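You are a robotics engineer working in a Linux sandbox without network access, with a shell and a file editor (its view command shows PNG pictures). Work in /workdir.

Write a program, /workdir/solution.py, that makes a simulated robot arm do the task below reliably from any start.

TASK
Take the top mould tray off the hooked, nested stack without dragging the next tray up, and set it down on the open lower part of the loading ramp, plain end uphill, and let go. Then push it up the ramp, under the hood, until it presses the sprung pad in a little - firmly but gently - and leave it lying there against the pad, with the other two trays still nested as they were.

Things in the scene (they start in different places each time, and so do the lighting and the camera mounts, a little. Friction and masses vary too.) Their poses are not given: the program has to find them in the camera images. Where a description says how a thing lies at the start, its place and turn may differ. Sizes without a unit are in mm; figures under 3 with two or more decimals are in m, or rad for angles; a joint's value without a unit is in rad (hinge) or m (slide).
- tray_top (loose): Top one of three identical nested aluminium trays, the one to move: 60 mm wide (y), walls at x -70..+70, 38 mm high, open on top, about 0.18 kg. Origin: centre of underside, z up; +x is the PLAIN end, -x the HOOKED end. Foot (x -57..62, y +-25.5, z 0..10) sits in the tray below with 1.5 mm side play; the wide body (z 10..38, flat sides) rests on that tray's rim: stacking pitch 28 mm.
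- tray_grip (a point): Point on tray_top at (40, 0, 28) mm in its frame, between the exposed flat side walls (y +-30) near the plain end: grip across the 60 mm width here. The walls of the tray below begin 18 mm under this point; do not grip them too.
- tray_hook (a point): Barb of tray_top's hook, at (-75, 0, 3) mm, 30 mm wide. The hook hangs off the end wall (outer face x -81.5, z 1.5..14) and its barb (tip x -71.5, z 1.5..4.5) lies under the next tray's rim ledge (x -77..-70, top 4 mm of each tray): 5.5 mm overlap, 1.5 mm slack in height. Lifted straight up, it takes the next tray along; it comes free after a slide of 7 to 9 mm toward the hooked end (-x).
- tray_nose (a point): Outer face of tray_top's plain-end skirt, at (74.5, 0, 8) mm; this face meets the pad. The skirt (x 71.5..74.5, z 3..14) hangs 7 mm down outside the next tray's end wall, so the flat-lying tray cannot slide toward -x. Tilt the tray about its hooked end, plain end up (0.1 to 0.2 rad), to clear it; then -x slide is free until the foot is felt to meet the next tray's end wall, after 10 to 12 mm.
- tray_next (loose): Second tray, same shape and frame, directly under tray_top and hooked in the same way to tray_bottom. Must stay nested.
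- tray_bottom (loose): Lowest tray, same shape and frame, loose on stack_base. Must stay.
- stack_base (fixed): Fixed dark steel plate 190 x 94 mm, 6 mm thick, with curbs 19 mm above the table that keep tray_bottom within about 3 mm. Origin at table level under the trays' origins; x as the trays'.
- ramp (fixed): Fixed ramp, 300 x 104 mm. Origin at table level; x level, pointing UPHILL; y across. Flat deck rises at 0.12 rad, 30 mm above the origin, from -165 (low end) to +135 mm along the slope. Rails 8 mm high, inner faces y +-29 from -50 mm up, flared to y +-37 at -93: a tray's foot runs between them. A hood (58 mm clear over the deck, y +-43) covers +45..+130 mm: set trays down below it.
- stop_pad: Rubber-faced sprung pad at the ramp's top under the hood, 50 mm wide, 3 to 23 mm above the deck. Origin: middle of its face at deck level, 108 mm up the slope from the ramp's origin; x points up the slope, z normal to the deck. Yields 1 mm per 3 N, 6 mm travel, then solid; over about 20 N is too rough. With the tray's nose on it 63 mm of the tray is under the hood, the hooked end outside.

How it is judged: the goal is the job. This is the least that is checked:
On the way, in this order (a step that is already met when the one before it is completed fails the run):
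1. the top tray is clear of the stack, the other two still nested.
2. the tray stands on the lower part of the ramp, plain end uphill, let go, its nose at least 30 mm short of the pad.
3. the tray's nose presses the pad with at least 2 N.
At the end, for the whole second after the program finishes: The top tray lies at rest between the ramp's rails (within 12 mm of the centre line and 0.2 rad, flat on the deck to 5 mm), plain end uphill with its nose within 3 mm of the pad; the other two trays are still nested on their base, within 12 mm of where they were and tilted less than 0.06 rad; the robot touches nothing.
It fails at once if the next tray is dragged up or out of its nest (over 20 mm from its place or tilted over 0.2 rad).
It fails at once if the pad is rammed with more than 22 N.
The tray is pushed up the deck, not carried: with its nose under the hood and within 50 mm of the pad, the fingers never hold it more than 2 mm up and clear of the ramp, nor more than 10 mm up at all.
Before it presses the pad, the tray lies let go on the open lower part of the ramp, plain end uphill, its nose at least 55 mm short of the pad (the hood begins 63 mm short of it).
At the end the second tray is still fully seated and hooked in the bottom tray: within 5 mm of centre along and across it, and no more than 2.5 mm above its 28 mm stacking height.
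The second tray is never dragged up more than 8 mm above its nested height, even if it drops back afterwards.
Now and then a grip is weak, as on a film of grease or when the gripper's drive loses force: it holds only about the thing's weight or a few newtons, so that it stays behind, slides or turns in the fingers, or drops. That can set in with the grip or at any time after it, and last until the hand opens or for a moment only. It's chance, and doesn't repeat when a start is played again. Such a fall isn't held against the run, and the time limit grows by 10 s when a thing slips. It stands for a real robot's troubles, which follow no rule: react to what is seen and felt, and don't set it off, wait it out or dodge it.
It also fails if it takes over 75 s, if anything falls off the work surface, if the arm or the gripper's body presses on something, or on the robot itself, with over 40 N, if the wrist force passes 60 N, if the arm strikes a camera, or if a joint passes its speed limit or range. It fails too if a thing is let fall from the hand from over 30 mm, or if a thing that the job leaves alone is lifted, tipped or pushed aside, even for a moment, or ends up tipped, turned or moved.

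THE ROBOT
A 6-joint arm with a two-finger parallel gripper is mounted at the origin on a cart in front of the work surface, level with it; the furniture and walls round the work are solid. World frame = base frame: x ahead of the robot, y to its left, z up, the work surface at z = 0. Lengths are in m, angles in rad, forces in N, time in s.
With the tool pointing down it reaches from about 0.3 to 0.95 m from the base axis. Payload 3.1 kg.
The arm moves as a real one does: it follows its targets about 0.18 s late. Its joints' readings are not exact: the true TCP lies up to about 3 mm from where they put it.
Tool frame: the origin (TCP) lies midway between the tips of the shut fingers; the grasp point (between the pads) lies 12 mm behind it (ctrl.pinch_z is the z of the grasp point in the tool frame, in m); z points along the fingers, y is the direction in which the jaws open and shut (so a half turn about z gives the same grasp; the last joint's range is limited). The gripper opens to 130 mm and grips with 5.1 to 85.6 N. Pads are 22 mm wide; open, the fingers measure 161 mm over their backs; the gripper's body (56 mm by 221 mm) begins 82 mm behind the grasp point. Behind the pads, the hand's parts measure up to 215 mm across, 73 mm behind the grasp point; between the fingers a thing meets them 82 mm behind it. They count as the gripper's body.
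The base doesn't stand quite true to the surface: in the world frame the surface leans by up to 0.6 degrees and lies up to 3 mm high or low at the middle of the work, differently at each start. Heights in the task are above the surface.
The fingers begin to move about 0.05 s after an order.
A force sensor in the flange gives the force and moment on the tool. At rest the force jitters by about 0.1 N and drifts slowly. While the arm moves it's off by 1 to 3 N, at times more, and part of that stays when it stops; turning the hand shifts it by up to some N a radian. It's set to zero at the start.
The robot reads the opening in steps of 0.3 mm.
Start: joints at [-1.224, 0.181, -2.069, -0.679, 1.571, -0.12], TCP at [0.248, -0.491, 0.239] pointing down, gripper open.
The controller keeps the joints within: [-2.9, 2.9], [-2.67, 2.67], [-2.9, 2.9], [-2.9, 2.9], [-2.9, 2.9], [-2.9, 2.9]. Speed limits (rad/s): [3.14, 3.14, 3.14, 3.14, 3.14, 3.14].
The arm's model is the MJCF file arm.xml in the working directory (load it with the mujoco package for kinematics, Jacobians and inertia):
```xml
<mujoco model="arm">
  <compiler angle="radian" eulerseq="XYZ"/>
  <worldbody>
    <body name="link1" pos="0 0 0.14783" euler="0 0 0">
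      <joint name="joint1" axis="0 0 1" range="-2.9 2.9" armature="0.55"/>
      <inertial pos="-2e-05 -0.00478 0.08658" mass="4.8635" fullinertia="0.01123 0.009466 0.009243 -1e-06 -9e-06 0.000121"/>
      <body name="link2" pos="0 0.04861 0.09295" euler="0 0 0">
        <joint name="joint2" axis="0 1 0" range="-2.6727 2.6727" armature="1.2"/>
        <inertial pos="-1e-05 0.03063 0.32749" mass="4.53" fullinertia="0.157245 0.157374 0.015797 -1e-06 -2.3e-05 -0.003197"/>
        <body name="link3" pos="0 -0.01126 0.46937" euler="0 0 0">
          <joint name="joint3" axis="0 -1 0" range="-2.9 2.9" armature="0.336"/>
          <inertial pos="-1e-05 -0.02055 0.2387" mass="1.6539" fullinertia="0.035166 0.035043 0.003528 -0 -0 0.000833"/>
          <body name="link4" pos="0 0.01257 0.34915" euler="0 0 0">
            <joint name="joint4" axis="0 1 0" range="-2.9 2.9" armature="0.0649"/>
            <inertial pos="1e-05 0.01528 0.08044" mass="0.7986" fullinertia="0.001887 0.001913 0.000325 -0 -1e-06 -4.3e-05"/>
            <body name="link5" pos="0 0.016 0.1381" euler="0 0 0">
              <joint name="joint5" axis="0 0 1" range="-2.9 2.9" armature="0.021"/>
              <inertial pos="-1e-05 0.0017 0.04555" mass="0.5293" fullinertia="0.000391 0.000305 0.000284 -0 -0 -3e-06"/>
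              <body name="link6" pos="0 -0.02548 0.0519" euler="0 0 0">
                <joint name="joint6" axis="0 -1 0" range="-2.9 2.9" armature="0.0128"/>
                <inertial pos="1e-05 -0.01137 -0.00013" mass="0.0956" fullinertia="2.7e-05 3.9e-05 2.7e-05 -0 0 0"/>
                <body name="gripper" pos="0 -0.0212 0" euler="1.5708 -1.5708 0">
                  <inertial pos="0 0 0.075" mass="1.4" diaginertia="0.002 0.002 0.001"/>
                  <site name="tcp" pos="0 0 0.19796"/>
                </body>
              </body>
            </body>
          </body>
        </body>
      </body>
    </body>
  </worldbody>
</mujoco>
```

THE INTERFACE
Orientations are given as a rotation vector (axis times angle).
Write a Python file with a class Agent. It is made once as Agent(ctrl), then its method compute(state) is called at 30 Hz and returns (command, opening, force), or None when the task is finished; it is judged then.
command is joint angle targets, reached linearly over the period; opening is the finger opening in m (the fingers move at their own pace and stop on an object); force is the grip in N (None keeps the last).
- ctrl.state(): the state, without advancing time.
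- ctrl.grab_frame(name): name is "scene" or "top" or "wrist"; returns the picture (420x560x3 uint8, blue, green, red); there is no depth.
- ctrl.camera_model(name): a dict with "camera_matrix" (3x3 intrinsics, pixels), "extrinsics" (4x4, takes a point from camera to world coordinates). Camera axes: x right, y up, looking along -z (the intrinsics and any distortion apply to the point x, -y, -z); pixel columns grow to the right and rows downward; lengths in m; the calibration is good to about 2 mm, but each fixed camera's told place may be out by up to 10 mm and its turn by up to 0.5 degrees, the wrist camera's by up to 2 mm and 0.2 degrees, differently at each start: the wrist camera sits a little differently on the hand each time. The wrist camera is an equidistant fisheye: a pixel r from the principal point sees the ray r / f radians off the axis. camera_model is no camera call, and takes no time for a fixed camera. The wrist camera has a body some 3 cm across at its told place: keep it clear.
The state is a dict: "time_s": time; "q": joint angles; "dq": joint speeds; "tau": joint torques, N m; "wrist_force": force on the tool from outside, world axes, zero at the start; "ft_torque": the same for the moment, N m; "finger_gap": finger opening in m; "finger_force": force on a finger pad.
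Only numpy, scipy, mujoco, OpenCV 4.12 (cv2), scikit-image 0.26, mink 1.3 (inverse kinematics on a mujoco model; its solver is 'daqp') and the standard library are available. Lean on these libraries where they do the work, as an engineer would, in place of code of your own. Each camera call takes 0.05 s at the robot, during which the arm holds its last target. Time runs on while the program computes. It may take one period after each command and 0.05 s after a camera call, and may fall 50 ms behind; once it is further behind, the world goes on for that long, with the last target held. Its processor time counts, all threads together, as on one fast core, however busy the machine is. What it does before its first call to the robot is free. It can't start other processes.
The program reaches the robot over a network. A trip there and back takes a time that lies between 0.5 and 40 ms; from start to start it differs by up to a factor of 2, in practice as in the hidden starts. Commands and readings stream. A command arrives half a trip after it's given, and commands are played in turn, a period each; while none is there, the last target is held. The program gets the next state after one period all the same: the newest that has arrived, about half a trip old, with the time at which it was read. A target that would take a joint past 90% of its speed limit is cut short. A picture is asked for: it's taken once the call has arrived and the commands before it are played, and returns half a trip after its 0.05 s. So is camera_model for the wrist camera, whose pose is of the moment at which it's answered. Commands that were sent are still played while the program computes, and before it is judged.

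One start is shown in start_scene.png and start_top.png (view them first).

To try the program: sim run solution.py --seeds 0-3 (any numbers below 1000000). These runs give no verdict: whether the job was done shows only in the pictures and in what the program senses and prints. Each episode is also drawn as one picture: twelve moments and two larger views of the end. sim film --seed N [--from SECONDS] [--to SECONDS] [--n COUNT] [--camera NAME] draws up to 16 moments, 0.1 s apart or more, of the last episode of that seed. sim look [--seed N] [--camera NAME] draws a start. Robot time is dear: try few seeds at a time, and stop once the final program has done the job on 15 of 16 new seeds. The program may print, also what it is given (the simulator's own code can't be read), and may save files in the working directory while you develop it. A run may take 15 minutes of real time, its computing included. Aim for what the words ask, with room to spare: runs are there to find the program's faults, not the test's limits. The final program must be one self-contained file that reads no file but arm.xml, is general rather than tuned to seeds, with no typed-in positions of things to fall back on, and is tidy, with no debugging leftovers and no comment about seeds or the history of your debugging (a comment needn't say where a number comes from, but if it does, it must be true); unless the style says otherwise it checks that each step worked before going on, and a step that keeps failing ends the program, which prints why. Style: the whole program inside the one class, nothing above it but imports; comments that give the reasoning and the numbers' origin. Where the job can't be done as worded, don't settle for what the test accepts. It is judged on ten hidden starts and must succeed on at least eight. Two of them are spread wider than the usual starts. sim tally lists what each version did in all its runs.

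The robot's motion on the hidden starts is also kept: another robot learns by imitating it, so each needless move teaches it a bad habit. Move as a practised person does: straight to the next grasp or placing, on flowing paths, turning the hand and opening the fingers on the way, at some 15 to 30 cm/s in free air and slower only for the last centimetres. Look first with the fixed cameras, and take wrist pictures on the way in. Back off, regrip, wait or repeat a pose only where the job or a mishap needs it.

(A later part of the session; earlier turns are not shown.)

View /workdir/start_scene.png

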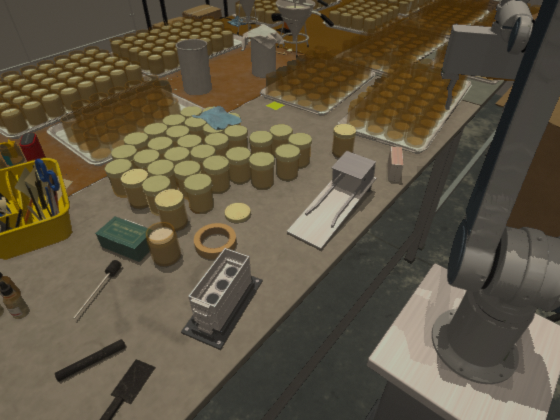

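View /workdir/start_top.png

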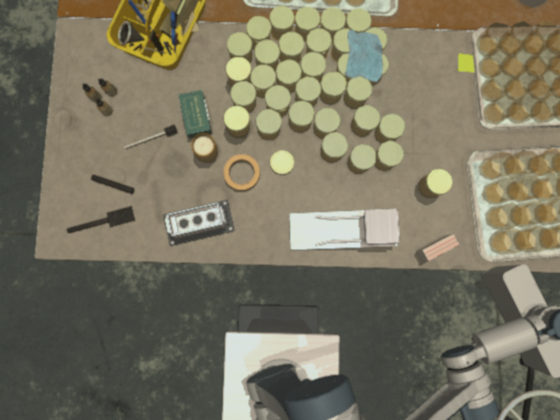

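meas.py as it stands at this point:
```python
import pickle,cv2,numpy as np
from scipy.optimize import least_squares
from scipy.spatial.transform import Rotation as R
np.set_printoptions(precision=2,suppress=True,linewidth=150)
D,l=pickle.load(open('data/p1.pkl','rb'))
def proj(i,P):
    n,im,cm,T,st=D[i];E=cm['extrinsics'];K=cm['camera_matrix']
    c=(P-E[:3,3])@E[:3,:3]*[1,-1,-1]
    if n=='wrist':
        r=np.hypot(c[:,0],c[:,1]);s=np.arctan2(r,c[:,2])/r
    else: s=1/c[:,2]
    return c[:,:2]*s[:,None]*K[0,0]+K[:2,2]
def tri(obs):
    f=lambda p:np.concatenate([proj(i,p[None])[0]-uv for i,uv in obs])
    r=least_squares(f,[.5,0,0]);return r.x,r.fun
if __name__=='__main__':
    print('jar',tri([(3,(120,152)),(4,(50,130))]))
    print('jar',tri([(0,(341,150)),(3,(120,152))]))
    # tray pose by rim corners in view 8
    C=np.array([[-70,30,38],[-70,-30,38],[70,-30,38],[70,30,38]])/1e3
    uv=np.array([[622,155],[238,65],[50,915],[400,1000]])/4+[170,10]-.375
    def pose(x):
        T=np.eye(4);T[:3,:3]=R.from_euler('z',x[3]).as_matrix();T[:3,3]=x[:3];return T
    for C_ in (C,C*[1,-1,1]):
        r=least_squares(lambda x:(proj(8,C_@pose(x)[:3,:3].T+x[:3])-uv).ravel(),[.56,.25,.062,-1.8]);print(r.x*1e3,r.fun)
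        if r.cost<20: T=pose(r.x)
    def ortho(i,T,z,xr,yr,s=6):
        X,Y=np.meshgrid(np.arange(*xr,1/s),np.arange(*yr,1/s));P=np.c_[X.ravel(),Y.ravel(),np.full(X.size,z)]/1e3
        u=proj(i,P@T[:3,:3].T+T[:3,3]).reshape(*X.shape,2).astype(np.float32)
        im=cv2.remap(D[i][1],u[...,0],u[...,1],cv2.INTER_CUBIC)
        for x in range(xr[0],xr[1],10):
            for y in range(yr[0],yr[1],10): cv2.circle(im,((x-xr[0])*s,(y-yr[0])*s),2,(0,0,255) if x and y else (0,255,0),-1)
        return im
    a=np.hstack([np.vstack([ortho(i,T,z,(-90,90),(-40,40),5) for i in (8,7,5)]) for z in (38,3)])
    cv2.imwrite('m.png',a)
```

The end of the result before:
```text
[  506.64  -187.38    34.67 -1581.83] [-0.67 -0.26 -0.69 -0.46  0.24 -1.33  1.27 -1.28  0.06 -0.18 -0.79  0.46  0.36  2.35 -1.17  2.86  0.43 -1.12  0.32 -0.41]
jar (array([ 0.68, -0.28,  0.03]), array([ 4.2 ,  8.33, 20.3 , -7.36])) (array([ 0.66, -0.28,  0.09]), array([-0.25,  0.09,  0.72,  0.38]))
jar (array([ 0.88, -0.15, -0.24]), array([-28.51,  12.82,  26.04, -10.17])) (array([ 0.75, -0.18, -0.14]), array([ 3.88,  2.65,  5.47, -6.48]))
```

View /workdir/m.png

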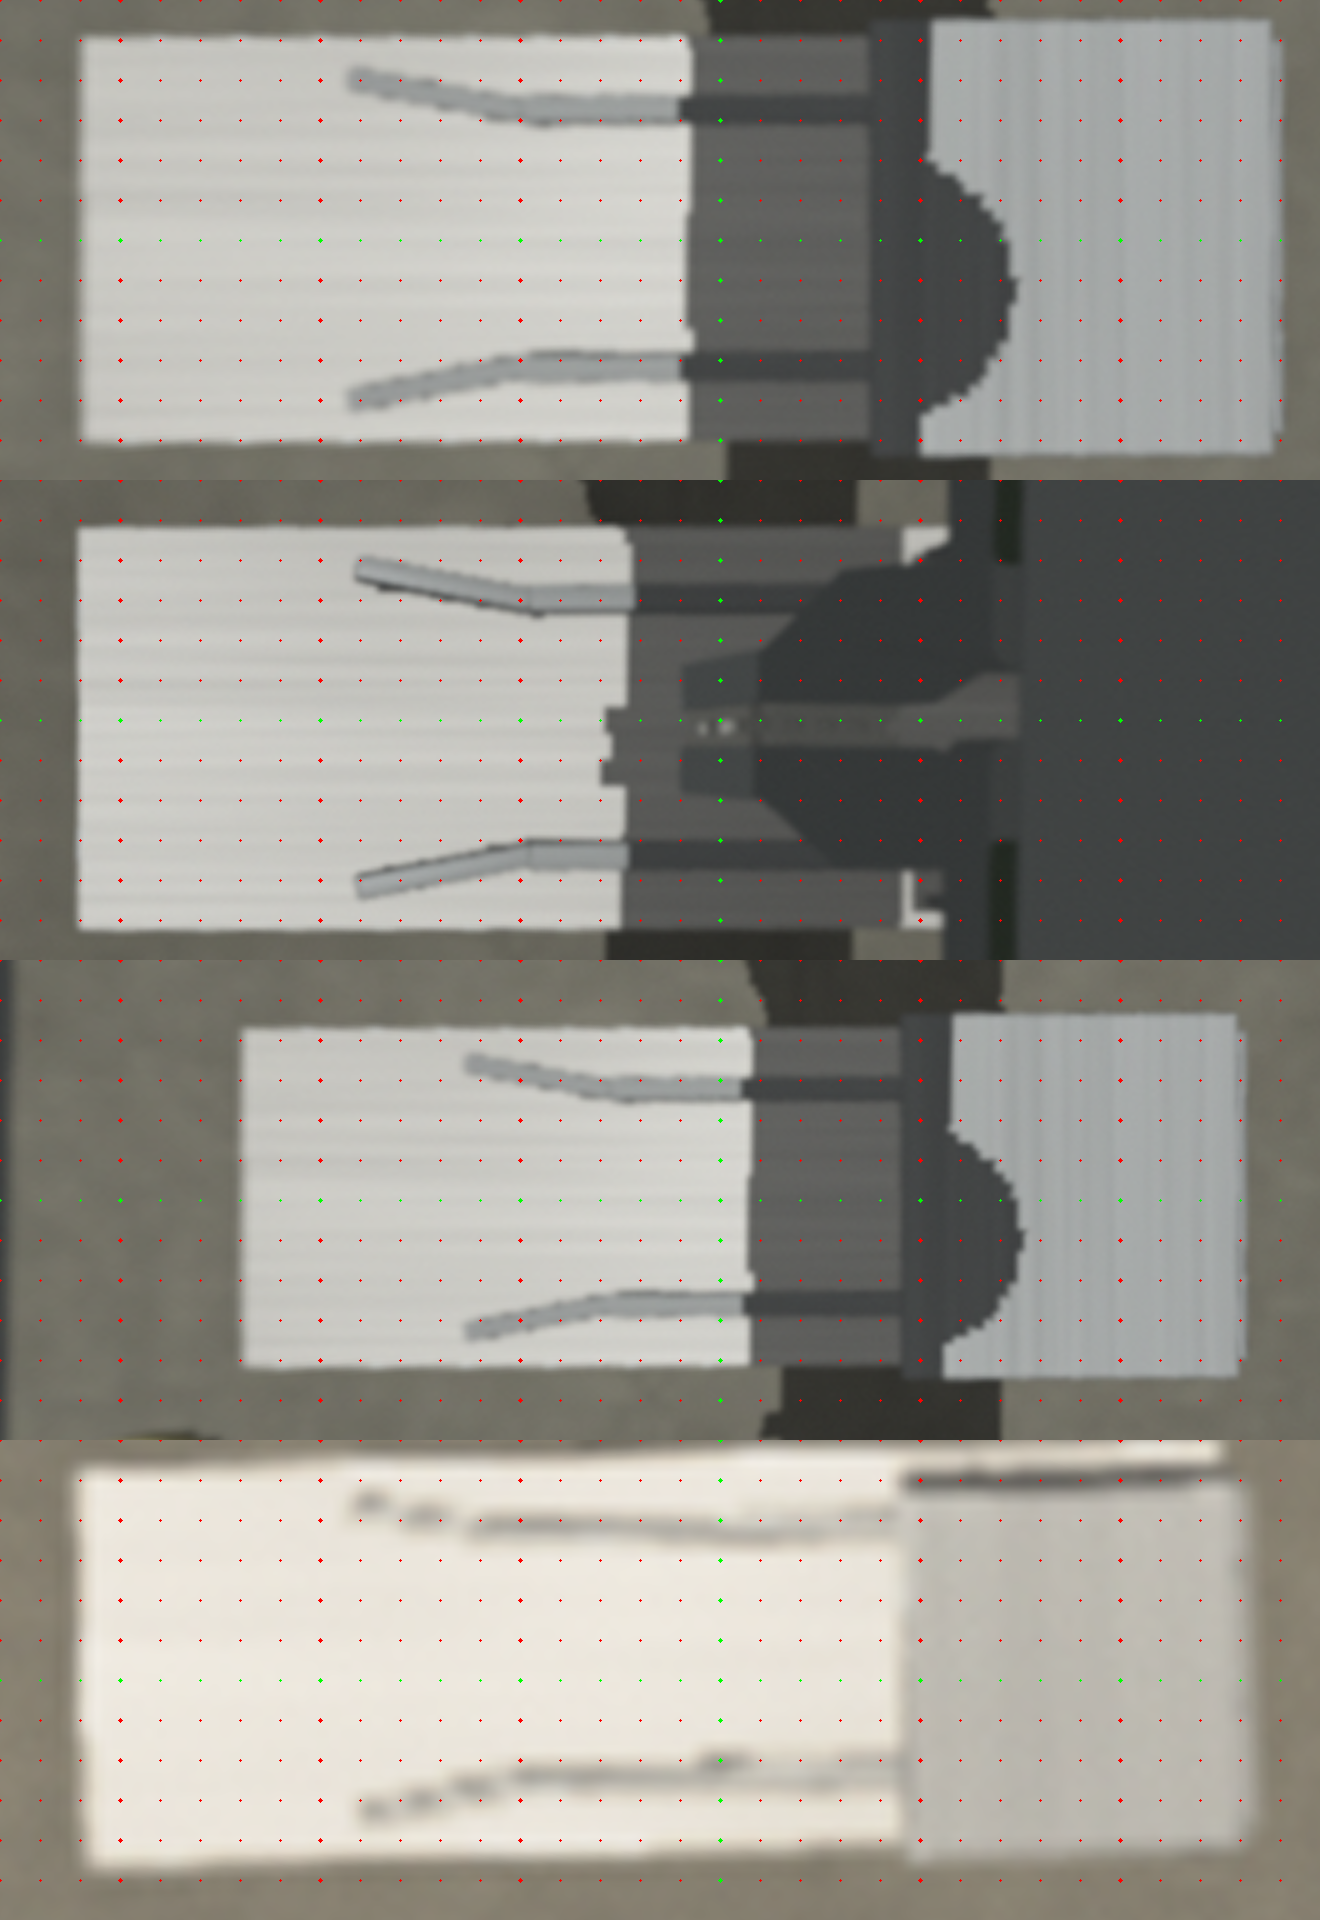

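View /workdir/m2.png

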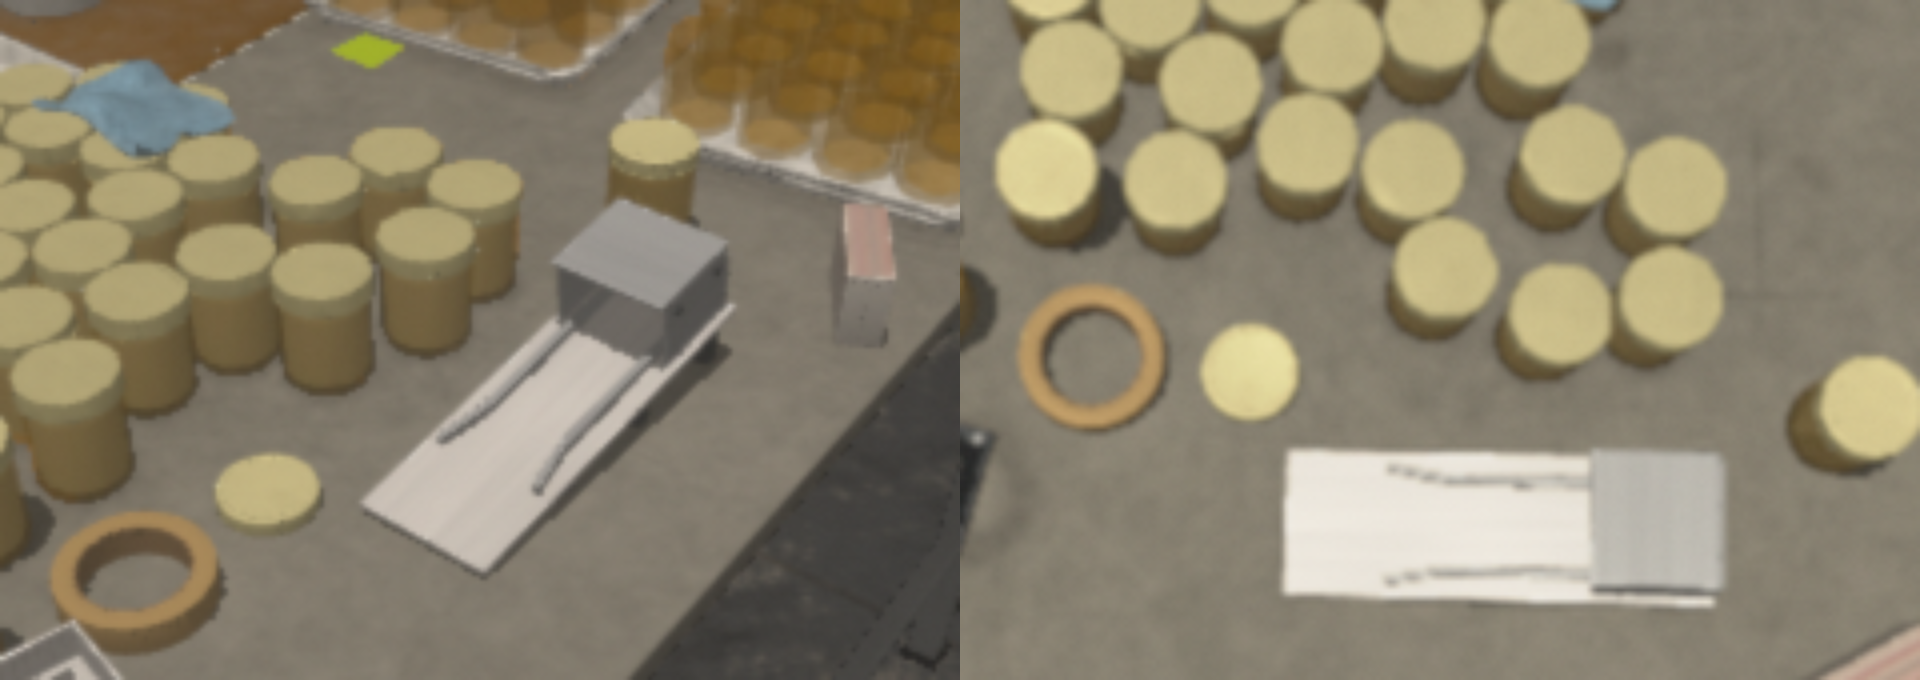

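```bash
cd /workdir; cat > solution.py <<'E'
import cv2
import mink
import mujoco
import numpy as np
from scipy.interpolate import CubicHermiteSpline
from scipy.spatial.transform import Rotation


class Agent:
    """Unhooks the top tray, lays it on the ramp and pushes it against the pad.

    Poses are 4x4 matrices, in metres. Besides the task's tray frame two more are used:
      hand: the tool frame turned half round its y axis, so that z is up and, with the tray
            gripped, its axes are the tray's. The wrist camera then hangs over the hooked end
            and sees the whole tray.
      deck: on the ramp's deck above the ramp's origin, x up the slope, z normal to the deck.
    The job is written as generators, which yield once per control period.
    """

    class Mishap(Exception):
        """A step did not work; the tray is looked for and taken anew."""

    class Failure(Exception):
        """The job cannot go on."""

    DT = 1 / 30
    SLOPE = 0.12
    DECK_Z = 0.030
    NESTED_Z = 0.006 + 2 * 0.028        # base plate and two stacking pitches
    GRIP = (0.040, 0.0, 0.028 - 0.0115)  # TCP in the tray frame: tray_grip less the pinch depth
    PIVOT = (-0.070, 0.0, 0.010)        # the body's lower edge at the hooked end
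    TILT = 0.13                         # lifts the skirt 18 mm where 7 mm are needed
    SLIDE = 0.011                       # the barb is free after 7..9 mm, the foot stops at 10..12
    SET_DOWN_X = -0.090                 # whole foot on the deck, nose 123 mm short of the pad
    PAD_X, NOSE_X, HOOK_X = 0.108, 0.0745, -0.0815
    PAD_STIFFNESS = 3000.0
    PRESS = 8.0                         # N: 2.7 mm of the pad's 6 mm, well inside 2..20 N
    GRIP_FORCE = 45.0
    OPEN = 0.090

    def __init__(self, ctrl):
        self.ctrl = ctrl
        model = mujoco.MjModel.from_xml_path("arm.xml")
        self.arm = mink.Configuration(model)
        self.ik_task = mink.FrameTask("tcp", "site", position_cost=1.0, orientation_cost=0.3)
        self.ik_limits = [mink.ConfigurationLimit(model)]
        self.flip = np.diag([-1.0, 1.0, -1.0, 1.0])
        self.tray_edges, self.ramp_edges = self.tray_model(), self.ramp_model()

        self.state = ctrl.state()
        self.q = np.array(self.state["q"])
        self.target = self.coordinates(self.hand_at(self.q))
        self.velocity = np.zeros(6)
        self.opening = self.state["finger_gap"]
        self.force = self.GRIP_FORCE
        self.history = [self.state]
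        wrist = ctrl.camera_model("wrist")
        self.wrist_matrix = np.array(wrist["camera_matrix"])
        self.wrist_mount = np.linalg.inv(self.hand_at(self.q)) @ wrist["extrinsics"]
        self.job = self.run()

    def compute(self, state):
        self.state = state
        self.history.append(state)
        try:
            next(self.job)
        except StopIteration:
            return None
        except (self.Failure, self.Mishap) as why:
            print(f"Giving up: {why}")
            return None
        return self.q.copy(), self.opening, self.force

    # ------------------------------------------------------------------ the job

    def run(self):
        top = self.picture("top")
        self.deck = self.search(top, self.ramp_edges, self.DECK_Z, -self.SLOPE)
        self.nest = self.search(top, self.tray_edges, self.NESTED_Z, 0.0)
        yield from self.pass_over_ramp()
        yield from self.grasp(self.nest)
        yield from self.unhook()
        yield from self.carry()
        yield from self.set_down()
        yield from self.push()
        print("Done: the tray lies against the pad.")

    def pass_over_ramp(self):
        goal = self.coordinates(self.nest @ self.pose(*self.GRIP))
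        via = (self.target + goal) / 2
        via[:2] = self.deck[:2, 3] * (1 - 0.06 / np.linalg.norm(self.deck[:2, 3]))
        via[2] = 0.21
        heading = goal[:2] - self.target[:2]
        speed = np.r_[0.27 * heading / np.linalg.norm(heading), -0.02, (goal[3] - self.target[3]) / 2.6, 0, 0]
        self.opening = self.OPEN
        yield from self.move(via, self.duration(via, 0.24), speed)
        view = self.picture("wrist")
        deck, score = self.locate(view, self.ramp_edges, self.deck, either_way=True)
        if score < 0.4:
            raise self.Failure("the wrist camera does not find the ramp")
        self.nest[:2, 3] += deck[:2, 3] - self.deck[:2, 3]
        self.deck = deck

    def grasp(self, tray):
        grip = self.pose(*self.GRIP)
        via = self.coordinates(tray @ self.pose(0.015, 0, 0.075) @ grip)
        yield from self.move(via, self.duration(via, 0.23), np.r_[tray[:3, :3] @ [-0.05, 0, -0.09], 0, 0, 0])
        tray, score = self.locate(self.picture("wrist"), self.tray_edges, tray, either_way=True)
        if score < 0.4:
            raise self.Mishap("the wrist camera does not find the tray")
        via = self.coordinates(tray @ self.pose(0, 0, 0.022) @ grip)
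        yield from self.move(via, 0.65, np.r_[tray[:3, :3] @ [0, 0, -0.05], 0, 0, 0])
        tray, score = self.fit(self.picture("wrist"), self.tray_edges, tray)
        self.opening = 0.074
        yield from self.move(self.coordinates(tray @ grip), 0.6)
        yield from self.close()
        view = self.picture("wrist")
        tray, score = self.fit(view, self.tray_edges, tray)
        self.in_hand = np.linalg.inv(view["hand"]) @ tray
        self.nest = tray

    def close(self):
        for _ in range(20):
            self.opening = max(self.opening - 0.003, 0.045)
            yield
            if self.opening < 0.05 and self.state["finger_force"] > 0.8 * self.force:
                break
        if abs(self.state["finger_gap"] - 0.060) > 0.003:
            raise self.Mishap("the fingers did not close on the tray's sides")

    def unhook(self):
        start = self.matrix(self.target)
        nest = start @ self.in_hand
        pivot = self.pose(*self.PIVOT)

        def hand(tilt, slide, lift):
            return self.coordinates(nest @ self.pose(-slide, 0, lift) @ pivot @ self.pose(pitch=-tilt)
                                    @ np.linalg.inv(pivot) @ np.linalg.inv(self.in_hand))

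        for t in np.arange(1, 40) * self.DT:
            up, back = self.ease(t / 0.8), self.ease((t - 0.55) / 0.75)
            yield from self.step(hand(self.TILT * up, self.SLIDE * back, 0.0005 * up))
        yield from self.hold(0.2)
        self.check_grip(self.picture("wrist"), 0.002)
        yield from self.move(hand(self.TILT, self.SLIDE, 0.016), 0.7, [0, 0, 0.05, 0, 0, 0])

    def check_grip(self, view, tolerance):
        tray, score = self.fit(view, self.tray_edges, view["hand"] @ self.in_hand, turn=0.1)
        shift = np.linalg.inv(view["hand"] @ self.in_hand) @ tray
        moved = np.linalg.norm(self.apply(shift, self.PIVOT) - self.PIVOT)
        if score < 0.4 or moved > tolerance:
            raise self.Mishap("the tray has slipped in the fingers")
        return tray

    def over_deck(self, height):
        return self.coordinates(self.deck @ self.pose(self.SET_DOWN_X, 0, height) @ np.linalg.inv(self.in_hand))

    def carry(self):
        goal = self.over_deck(0.022)
        start = self.target.copy()
        span = goal[:2] - start[:2]
        length = np.linalg.norm(span)
        via = start + (goal - start) * min(0.15 / length, 0.7)
        via[2] = start[2] + 0.014
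        speed = (goal - start) * 0.2 / length
        speed[2] = -0.01
        yield from self.move(via, self.duration(via, 0.14), speed)
        yield from self.move(goal, self.duration(goal, 0.13), [0, 0, -0.03, 0, 0, 0])

    def set_down(self):
        yield from self.move(self.over_deck(0.016), 0.25, [0, 0, -0.02, 0, 0, 0])
        view = self.picture("wrist")
        tray = self.check_grip(view, 0.004)
        self.deck, score = self.fit(view, self.ramp_edges, self.deck, behind=tray, shift=0.003)
        down = -self.deck[:3, 2]
        yield from self.move(self.over_deck(0.004), 0.6, np.r_[0.010 * down, 0, 0, 0])
        touched = yield from self.feel(down, 0.010, 0.011, 2.5)
        if not touched:
            raise self.Mishap("the tray did not meet the deck")
        yield from self.step(self.coordinates(self.hand_at(self.state["q"])))
        self.velocity[:] = 0
        self.opening = 0.080
        yield from self.hold(0.2)
        view = self.picture("wrist")
        self.tray, score = self.fit(view, self.tray_edges, view["hand"] @ self.in_hand)

    def push(self):
        x, y, z = self.apply(np.linalg.inv(self.deck), self.tray[:3, 3])
        along = self.deck[:3, 0]

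        def hand(tray_x, height=0.007, lean=0.08):
            return self.coordinates(self.deck @ self.pose(tray_x + self.HOOK_X - 0.011, 0, z + height, pitch=-lean))

        yield from self.move(hand(x + 0.03, 0.018, 0.05), 0.7, np.r_[-0.16 * along, 0, 0, 0])
        yield from self.move(hand(x - 0.012), 0.55)
        yield from self.hold(0.1)
        self.opening = 0.004
        yield from self.hold(0.2)
        at_pad = self.PAD_X - self.NOSE_X
        yield from self.move(hand(x + 0.004), 0.55, np.r_[0.04 * along, 0, 0, 0])
        yield from self.move(hand(at_pad - 0.007), 1.4, np.r_[0.010 * along, 0, 0, 0])
        touched = yield from self.feel(along, 0.010, 0.016, 4.0)
        yield from self.hold(0.5)
        yield from self.move(hand(at_pad - 0.006), 0.6, np.r_[-0.03 * along, 0, 0, 0])
        yield from self.move(hand(at_pad - 0.02, 0.06), 0.6)
        yield from self.hold(0.2)
        self.picture("wrist")

    # ------------------------------------------------------------------ motion

    @staticmethod
    def pose(x=0.0, y=0.0, z=0.0, yaw=0.0, pitch=0.0, roll=0.0):
        pose = np.eye(4)
        pose[:3, :3] = Rotation.from_euler("ZYX", [yaw, pitch, roll]).as_matrix()
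        pose[:3, 3] = x, y, z
        return pose

    def matrix(self, coordinates):
        return self.pose(*coordinates)

    @staticmethod
    def apply(pose, points):
        return np.asarray(points) @ pose[:3, :3].T + pose[:3, 3]

    @staticmethod
    def ease(u):
        return (1 - np.cos(np.pi * np.clip(u, 0, 1))) / 2

    @staticmethod
    def coordinates(hand):
        """x, y, z, yaw, pitch, roll of a hand pose. The yaw is wrapped so that it jumps only where
        the last joint cannot go anyway: with the hand's x pointing straight away from the base."""
        yaw, pitch, roll = Rotation.from_matrix(hand[:3, :3]).as_euler("ZYX")
        bearing = np.arctan2(hand[1, 3], hand[0, 3]) - 0.12
        return np.r_[hand[:3, 3], bearing - (bearing - yaw) % (2 * np.pi), pitch, roll]

    def hand_at(self, q):
        self.arm.update(np.asarray(q))
        return self.arm.get_transform_frame_to_world("tcp", "site").as_matrix() @ self.flip

    def step(self, target):
        """Command one period's pose."""
        self.velocity = (target - self.target) / self.DT
        self.target = np.array(target)
        self.arm.update(self.q)
        self.ik_task.set_target(mink.SE3.from_matrix(self.matrix(target) @ self.flip))
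        for _ in range(3):
            rate = mink.solve_ik(self.arm, [self.ik_task], 1.0, "daqp", 1e-8, limits=self.ik_limits)
            self.arm.integrate_inplace(rate, 1.0)
        self.q = self.arm.q.copy()
        yield

    def hold(self, seconds):
        for _ in range(round(seconds / self.DT)):
            yield from self.step(self.target)

    def duration(self, goal, speed):
        return max(np.linalg.norm(goal[:3] - self.target[:3]) / speed, abs(goal[3] - self.target[3]) / 1.2, 0.5)

    def move(self, goal, seconds, end_velocity=(0,) * 6):
        """A cubic that takes over the present velocity, so that successive moves flow together."""
        count = max(round(seconds / self.DT), 1)
        path = CubicHermiteSpline([0, count * self.DT], [self.target, goal], [self.velocity, end_velocity])
        for target in path(np.arange(1, count + 1) * self.DT):
            yield from self.step(target)
        self.velocity = np.array(end_velocity, float)

    def mean_force(self, count):
        return np.mean([s["wrist_force"] for s in self.history[-count:]], axis=0)

    def feel(self, direction, speed, reach, threshold):
        zero = self.mean_force(8)
        for _ in range(round(reach / speed / self.DT)):
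            yield from self.step(self.target + np.r_[direction * speed * self.DT, 0, 0, 0])
            if (zero - self.mean_force(2)) @ direction > threshold:
                return True
        return False

    # ------------------------------------------------------------------ vision

    @staticmethod
    def edge(start, end, spacing):
        """Points along an edge given in mm, each with its tangent. Seen from above, the brighter
        side is on the left when going from start to end."""
        start, end = np.array(start, float), np.array(end, float)
        length = np.linalg.norm(end - start)
        count = max(round(length / spacing), 1)
        points = start + np.outer((np.arange(count) + 0.5) / count, end - start)
        return np.c_[points / 1000, np.tile((end - start) / length, (count, 1))]

    def mirrored(self, start, end, spacing):
        """An edge and its mirror image in y."""
        flip = np.array([1, -1, 1])
        return np.vstack([self.edge(start, end, spacing), self.edge(end * flip, start * flip, spacing)])

    def tray_model(self):
        """The bright rim and ledge, and the three dark wells in the floor. Wall thickness (3 mm),
        ledge width (40 mm) and the wells (25 mm across, 38 mm apart) were measured in wrist pictures."""
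        parts = [self.mirrored((-68, -30, 38), (68, -30, 38), 6),
                 self.mirrored((65, -27, 38), (-65, -27, 38), 6),
                 self.edge((70, -28, 38), (70, 28, 38), 5), self.edge((67, 25, 38), (67, -25, 38), 5),
                 self.edge((-67, -25, 38), (-67, 25, 38), 4), self.edge((-77, 19, 38), (-77, -19, 38), 3),
                 self.mirrored((-76, -20, 38), (-71, -20, 38), 2.5)]
        angle = np.arange(24) * 2 * np.pi / 24
        cos, sin, zero = np.cos(angle), np.sin(angle), 0 * angle
        for x in 0.0025 + 0.038 * np.arange(-1, 2):
            parts.append(np.c_[x + 0.0125 * cos, 0.0125 * sin, zero + 0.004, sin, -cos, zero])
        return np.vstack(parts)

    def ramp_model(self):
        """The bright deck, its darker rails and the hood's roof. The rails' width (6 mm) and the
        roof's outline (62 mm up, y +-46) were measured in wrist pictures."""
        return np.vstack([self.mirrored((-163, -52, 0), (40, -52, 0), 6),
                          self.edge((-165, 50, 0), (-165, -50, 0), 4),
                          self.mirrored((-48, -29, 8), (30, -29, 8), 8),
                          self.mirrored((30, -35, 8), (-48, -35, 8), 8),
                          self.mirrored((-92, -36.8, 8), (-52, -29.4, 8), 5),
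                          self.mirrored((-52, -35.4, 8), (-92, -42.8, 8), 5),
                          self.mirrored((50, -46, 62), (128, -46, 62), 10),
                          self.edge((132, -42, 62), (132, 42, 62), 8)])

    def picture(self, name):
        gray = cv2.cvtColor(self.ctrl.grab_frame(name), cv2.COLOR_BGR2GRAY).astype(np.float32)
        if name != "wrist":
            model = self.ctrl.camera_model(name)
            return {"gray": gray, "matrix": np.array(model["camera_matrix"]),
                    "camera": np.array(model["extrinsics"]), "hand": None}
        state = self.ctrl.state()
        hand = self.hand_at(state["q"] - 0.05 * state["dq"])
        return {"gray": gray, "matrix": self.wrist_matrix, "camera": hand @ self.wrist_mount,
                "hand": hand, "gap": state["finger_gap"]}

    @staticmethod
    def project(view, points):
        camera, matrix = view["camera"], view["matrix"]
        ray = (points - camera[:3, 3]) @ camera[:3, :3] * [1, -1, -1]
        if view["hand"] is None:
            scale = 1 / ray[..., 2]
        else:
            off_axis = np.hypot(ray[..., 0], ray[..., 1]) + 1e-12
            scale = np.arctan2(off_axis, ray[..., 2]) / off_axis
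        return ray[..., :2] * scale[..., None] * np.diag(matrix)[:2] + matrix[:2, 2]

    def outline(self, view, edges, pose, behind=None):
        """The model's visible points: where they are in the world and in the picture, and the
        direction in the picture in which it gets brighter there."""
        points = self.apply(pose, edges[:, :3])
        pixels = self.project(view, points)
        tangent = self.project(view, points + 0.001 * edges[:, 3:] @ pose[:3, :3].T) - pixels
        normals = tangent[:, ::-1] * [1, -1] / (np.linalg.norm(tangent, axis=1, keepdims=True) + 1e-9)
        seen = np.all((pixels > 3) & (pixels < np.array(view["gray"].shape[::-1]) - 4), axis=1)
        if view["hand"] is not None:
            # Follow each ray to the fingers' front (11 mm from the TCP) and to the body's (28 mm).
            eye = self.wrist_mount[:3, 3]
            ray = self.apply(np.linalg.inv(view["hand"]), points) - eye
            forward = np.maximum(ray[:, :1], 1e-6)
            finger, body = (eye + ray * (x - eye[0]) / forward for x in (-0.011, -0.028))
            seen &= ~((ray[:, 0] + eye[0] > -0.013) & (finger[:, 2] > -0.012)
                      & (np.abs(finger[:, 1]) > view["gap"] / 2 - 0.005))
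            seen &= body[:, 2] < 0.088
        if behind is not None:
            box = np.array([(x, y, z) for x in (-0.083, 0.078) for y in (-0.033, 0.033) for z in (0, 0.038)])
            hull = cv2.convexHull(self.project(view, self.apply(behind, box)).astype(np.float32))
            seen &= np.array([cv2.pointPolygonTest(hull, tuple(p), False) < 0 for p in pixels])
        return points[seen], pixels[seen], normals[seen]

    @staticmethod
    def sample(image, pixels):
        pixels = pixels.astype(np.float32)
        return cv2.remap(image, pixels[..., 0], pixels[..., 1], cv2.INTER_LINEAR, borderMode=cv2.BORDER_REPLICATE)

    @staticmethod
    def gradients(gray):
        """Relative brightness gradients, saturated: a clear edge counts the same in light and shade."""
        level = np.log(cv2.GaussianBlur(gray, (0, 0), 1.0) + 10)
        field = np.dstack([cv2.Sobel(level, -1, 1, 0), cv2.Sobel(level, -1, 0, 1)]) / 8
        return field / (cv2.magnitude(field[..., 0].copy(), field[..., 1].copy())[..., None] + 0.03)

    def fit(self, view, edges, pose, shift=0.005, turn=0.01, behind=None):
        """Refine a pose, known to a few pixels, by robust least squares on the edges found across
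        the model's. shift and turn say how far place and tilt may be off. Returns the pose and
        the share of the visible points that have an edge within a pixel."""
        weight = 1 / np.array([shift, shift, shift, turn, turn, 0.05]) ** 2
        total, score = np.zeros(6), 0.0
        for reach in (5, 4, 2.5, 2, 1.5):
            points, pixels, normals = self.outline(view, edges, pose, behind)
            if len(points) < 25:
                return pose, 0.0
            offsets = np.arange(-reach - 1.5, reach + 1.6, 0.5)
            profile = self.sample(view["gray"], pixels[:, None] + normals[:, None] * offsets[:, None])
            rise = profile[:, 4:] - profile[:, :-4]
            contrast = (rise / (profile[:, 4:] + profile[:, :-4] + 20))[:, 1:-1]
            before, middle, after = rise[:, :-2], rise[:, 1:-1], rise[:, 2:]
            offsets = offsets[3:-3]
            peaks = (middle >= before) & (middle > after) & (contrast > 0.025)
            merit = peaks * np.minimum(contrast, 0.15) * np.exp(-0.5 * (offsets / reach) ** 2)
            best = np.arange(len(points)), merit.argmax(axis=1)
            found = peaks[best]
            error = offsets[best[1]] + 0.25 * (after - before)[best] / np.maximum((2 * middle - before - after)[best], 1e-3)
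            score = np.mean(found & (np.abs(error) < 1))
            # Unknowns: a shift and a turn in the thing's own axes, and how far bright faces
            # bleed over dark ones, which would otherwise be taken for nearness.
            axes = pose[:3, :3].T
            motion = [np.broadcast_to(a, points.shape) for a in axes] + [np.cross(a, points - pose[:3, 3]) for a in axes]
            moved = self.project(view, points + 1e-5 * np.array(motion))
            jacobian = np.c_[np.sum((moved - pixels) * normals, axis=2).T / 1e-5, np.ones(len(points))]
            change = np.zeros(7)
            for spread in (reach / 2, reach / 3, reach / 4):
                # Neighbouring points err alike, so each is trusted to a whole pixel only.
                trusted = jacobian.T * found / (1 + ((error - jacobian @ change) / spread) ** 2)
                change = np.linalg.solve(trusted @ jacobian + np.diag(np.r_[weight, 4.0]),
                                         trusted @ error - np.r_[weight * total, 0])
            total += change[:6]
            pose = pose @ self.pose(*change[:3], *change[5:2:-1])
        return pose, score

    def locate(self, view, edges, pose, either_way=False, reach=32):
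        """Fit a pose whose place is only roughly known, by first sliding the model over the picture."""
        field = self.gradients(view["gray"])
        points, pixels, normals = self.outline(view, edges, pose)
        if len(points) < 25:
            return pose, 0.0
        steps = np.arange(-reach, reach + 1, 2)
        shifts = np.dstack(np.meshgrid(steps, steps)).reshape(-1, 1, 2)
        match = np.einsum("spk,pk->s", self.sample(field, pixels[::2] + shifts), normals[::2])
        pose = pose.copy()
        centre = points.mean(axis=0)
        scale = self.project(view, centre + 0.001 * np.eye(3)[:2]) - self.project(view, centre)
        pose[:2, 3] += 0.001 * np.linalg.solve(scale.T, shifts[match.argmax(), 0])
        return self.fit(view, edges, pose, shift=0.008)

    def search(self, view, edges, height, pitch):
        """Find a thing anywhere within the arm's reach, turned any way, in a fixed camera's picture:
        match its outline against the picture laid flat at its height, then fit the best matches."""
        cell, corner = 0.004, np.array([0.2, -0.8])
        grid = corner + cell * np.dstack(np.meshgrid(np.arange(200), np.arange(400)))
        level = height + np.median(edges[:, 2])
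        flat = self.sample(view["gray"], self.project(view, np.dstack([grid, np.full(grid.shape[:2], level)])))
        field = self.gradients(flat)
        half = int(np.linalg.norm(edges[:, :2], axis=1).max() / cell) + 2
        matches = []
        for yaw in np.arange(0, 2 * np.pi, 0.08):
            turn = self.pose(yaw=yaw)[:2, :2]
            column, row = np.round(edges[:, :2] @ turn.T / cell + half).astype(int).T
            template = np.zeros((2 * half + 1, 2 * half + 1, 2), np.float32)
            np.add.at(template, (row, column), edges[:, [4, 3]] * [-1, 1] @ turn.T)
            _, value, _, place = cv2.minMaxLoc(cv2.matchTemplate(field, template, cv2.TM_CCORR))
            matches.append((value, *(corner + cell * (np.array(place) + half)), yaw))
        fits = [self.fit(view, edges, self.pose(x, y, height, yaw, pitch))
                for _, x, y, yaw in sorted(matches, reverse=True)[:6]]
        pose, score = max(fits, key=lambda fit: fit[1])
        self.fits = fits
        return pose
E
cat > off.py <<'E'
import pickle,cv2,numpy as np,time
from solution import Agent
np.set_printoptions(precision=1,suppress=True,linewidth=170)
D,l=pickle.load(open('data/p1.pkl','rb'))
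class C:
    pinch_z=-.0115
    def state(s): return D[2][4]
    def camera_model(s,n): return D[2][2]
A=Agent(C())
def mk(d,im=None):
    n,i,cm,T,st=d; i=i if im is None else im
    return dict(gray=cv2.cvtColor(i,cv2.COLOR_BGR2GRAY).astype(np.float32),matrix=cm['camera_matrix'],camera=cm['extrinsics'],hand=T@A.flip if n=='wrist' else None,gap=st['finger_gap'])
from scipy.spatial.transform import Rotation as R
def co(T): return np.r_[T[:3,3],R.from_matrix(T[:3,:3]).as_euler('ZYX')]*1e3
def draw(v,items,s=2):
    im=cv2.cvtColor(cv2.resize(v['gray'],None,fx=s,fy=s,interpolation=cv2.INTER_CUBIC).clip(0,255).astype(np.uint8),cv2.COLOR_GRAY2BGR)
    for it in items:
        for p in A.outline(v,*it)[1]: cv2.circle(im,tuple(np.round((p+.5)*s-.5).astype(int)),1,(0,0,255),-1)
    return im
E
cat > t1.py <<'E'
from off import *
for k in range(1,7):
    v=mk(D[0],cv2.imread(f'pics/look_{k}.png'))
    for e,h,p in ((A.ramp_edges,.03,-.12),(A.tray_edges,.062,0)):
        t=time.process_time();T=A.search(v,e,h,p);print(k,co(T),[(round(co(f)[3]),round(float(s),2)) for f,s in A.fits],round(time.process_time()-t,2))
v=mk(D[0]);deck=A.search(v,A.ramp_edges,.03,-.12);tray=A.search(v,A.tray_edges,.062,0)
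ims=[]
for i in (3,4,9,5,6,7,8):
    v=mk(D[i]);e,T=(A.ramp_edges,deck) if i in(3,4,9) else (A.tray_edges,tray)
    t=time.process_time();T,s=A.locate(v,e,T);print(i,co(T),round(s,2),round(time.process_time()-t,3)); ims.append(draw(v,[(e,T)])[:700,240:760])
cv2.imwrite('m.png',np.vstack([np.hstack(ims[:4]),np.hstack(ims[4:]+[ims[0]*0])]))
E
python t1.py
```

View /workdir/m.png

```text
1 [  506.7  -187.7    34.7 -1605.1  -114.8     5.2] [(-1605, 0.97), (1578, 0.64), (-1608, 0.96), (1591, 0.62), (-1602, 0.97), (1559, 0.63)] 0.67
1 [  558.7   286.6    65.9 -1845.4     0.5     0.7] [(-1845, 0.76), (1294, 0.58), (-1841, 0.76), (1288, 0.59), (1302, 0.58), (-1850, 0.76)] 0.73
2 [  473.4   -19.1    33.8 -1653.4  -113.4     4.4] [(-1653, 0.9), (-1650, 0.88), (1528, 0.69), (1533, 0.66), (-1656, 0.9), (1523, 0.72)] 0.66
2 [  525.5   255.2    67.9 -1106.2     0.6     2.7] [(-1112, 0.82), (-1106, 0.83), (-1101, 0.82), (-1118, 0.82), (2025, 0.7), (2031, 0.7)] 0.56
3 [  554.3  -131.9    27.9 -1668.4  -124.3     4.6] [(-1668, 0.9), (-1666, 0.9), (1507, 0.56), (1498, 0.61), (-1671, 0.9), (1518, 0.52)] 0.62
3 [  478.    286.     60.2 -1465.2    -1.4     0.2] [(-1469, 0.79), (-1473, 0.79), (-1465, 0.8), (99, 0.25), (-56, 0.2), (121, 0.24)] 0.71
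4 [  525.8  -207.     30.2 -1639.7  -120.2    12. ] [(-1640, 0.88), (-1643, 0.88), (1558, 0.61), (1545, 0.57), (1579, 0.54), (-1646, 0.88)] 0.67
4 [  457.7   197.8    61.4 -1654.4    -0.3     3.1] [(-1654, 0.72), (-1659, 0.72), (-1649, 0.72), (-1664, 0.72), (1483, 0.57), (1478, 0.57)] 0.65
5 [  464.5  -159.5    31.7 -1492.3  -116.8     8.7] [(-1496, 0.83), (1676, 0.61), (-1492, 0.83), (-1499, 0.83), (1671, 0.64), (1680, 0.6)] 0.65
5 [  515.8   297.7    64.8 -1558.6    -1.9    -2.1] [(1577, 0.73), (1569, 0.73), (-1559, 0.81), (1584, 0.71), (1562, 0.74), (-1563, 0.81)] 0.68
6 [  469.2   -59.4    28.6 -1724.2  -121.6    -0.1] [(-1724, 0.84), (1463, 0.66), (-1721, 0.82), (1459, 0.69), (-1728, 0.83), (1467, 0.66)] 0.66
6 [  458.1   270.3    58.9 -1507.1    -0.6     0.3] [(-1507, 0.73), (-1503, 0.73), (1637, 0.61), (1643, 0.6), (-1500, 0.72), (-1511, 0.73)] 0.65
3 [  506.1  -186.9    35.6 -1585.2  -115.5     5.1] 0.91 0.013
4 [  507.7  -186.     35.8 -1584.3  -117.4     3.6] 0.72 0.012
9 [  508.3  -189.3    35.2 -1583.4  -116.6     3.3] 0.79 0.01
5 [  552.2   289.7    69.8 -1817.2     5.7    -0.8] 0.8 0.013
6 [  551.2   289.     70.  -1812.5     2.5    -4.9] 0.81 0.011
7 [  551.1   287.     69.1 -1816.2     5.6    -3.8] 0.87 0.014
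8 [  553.3   286.4    68.6 -1816.5    -0.9    -1.5] 0.97 0.02
```

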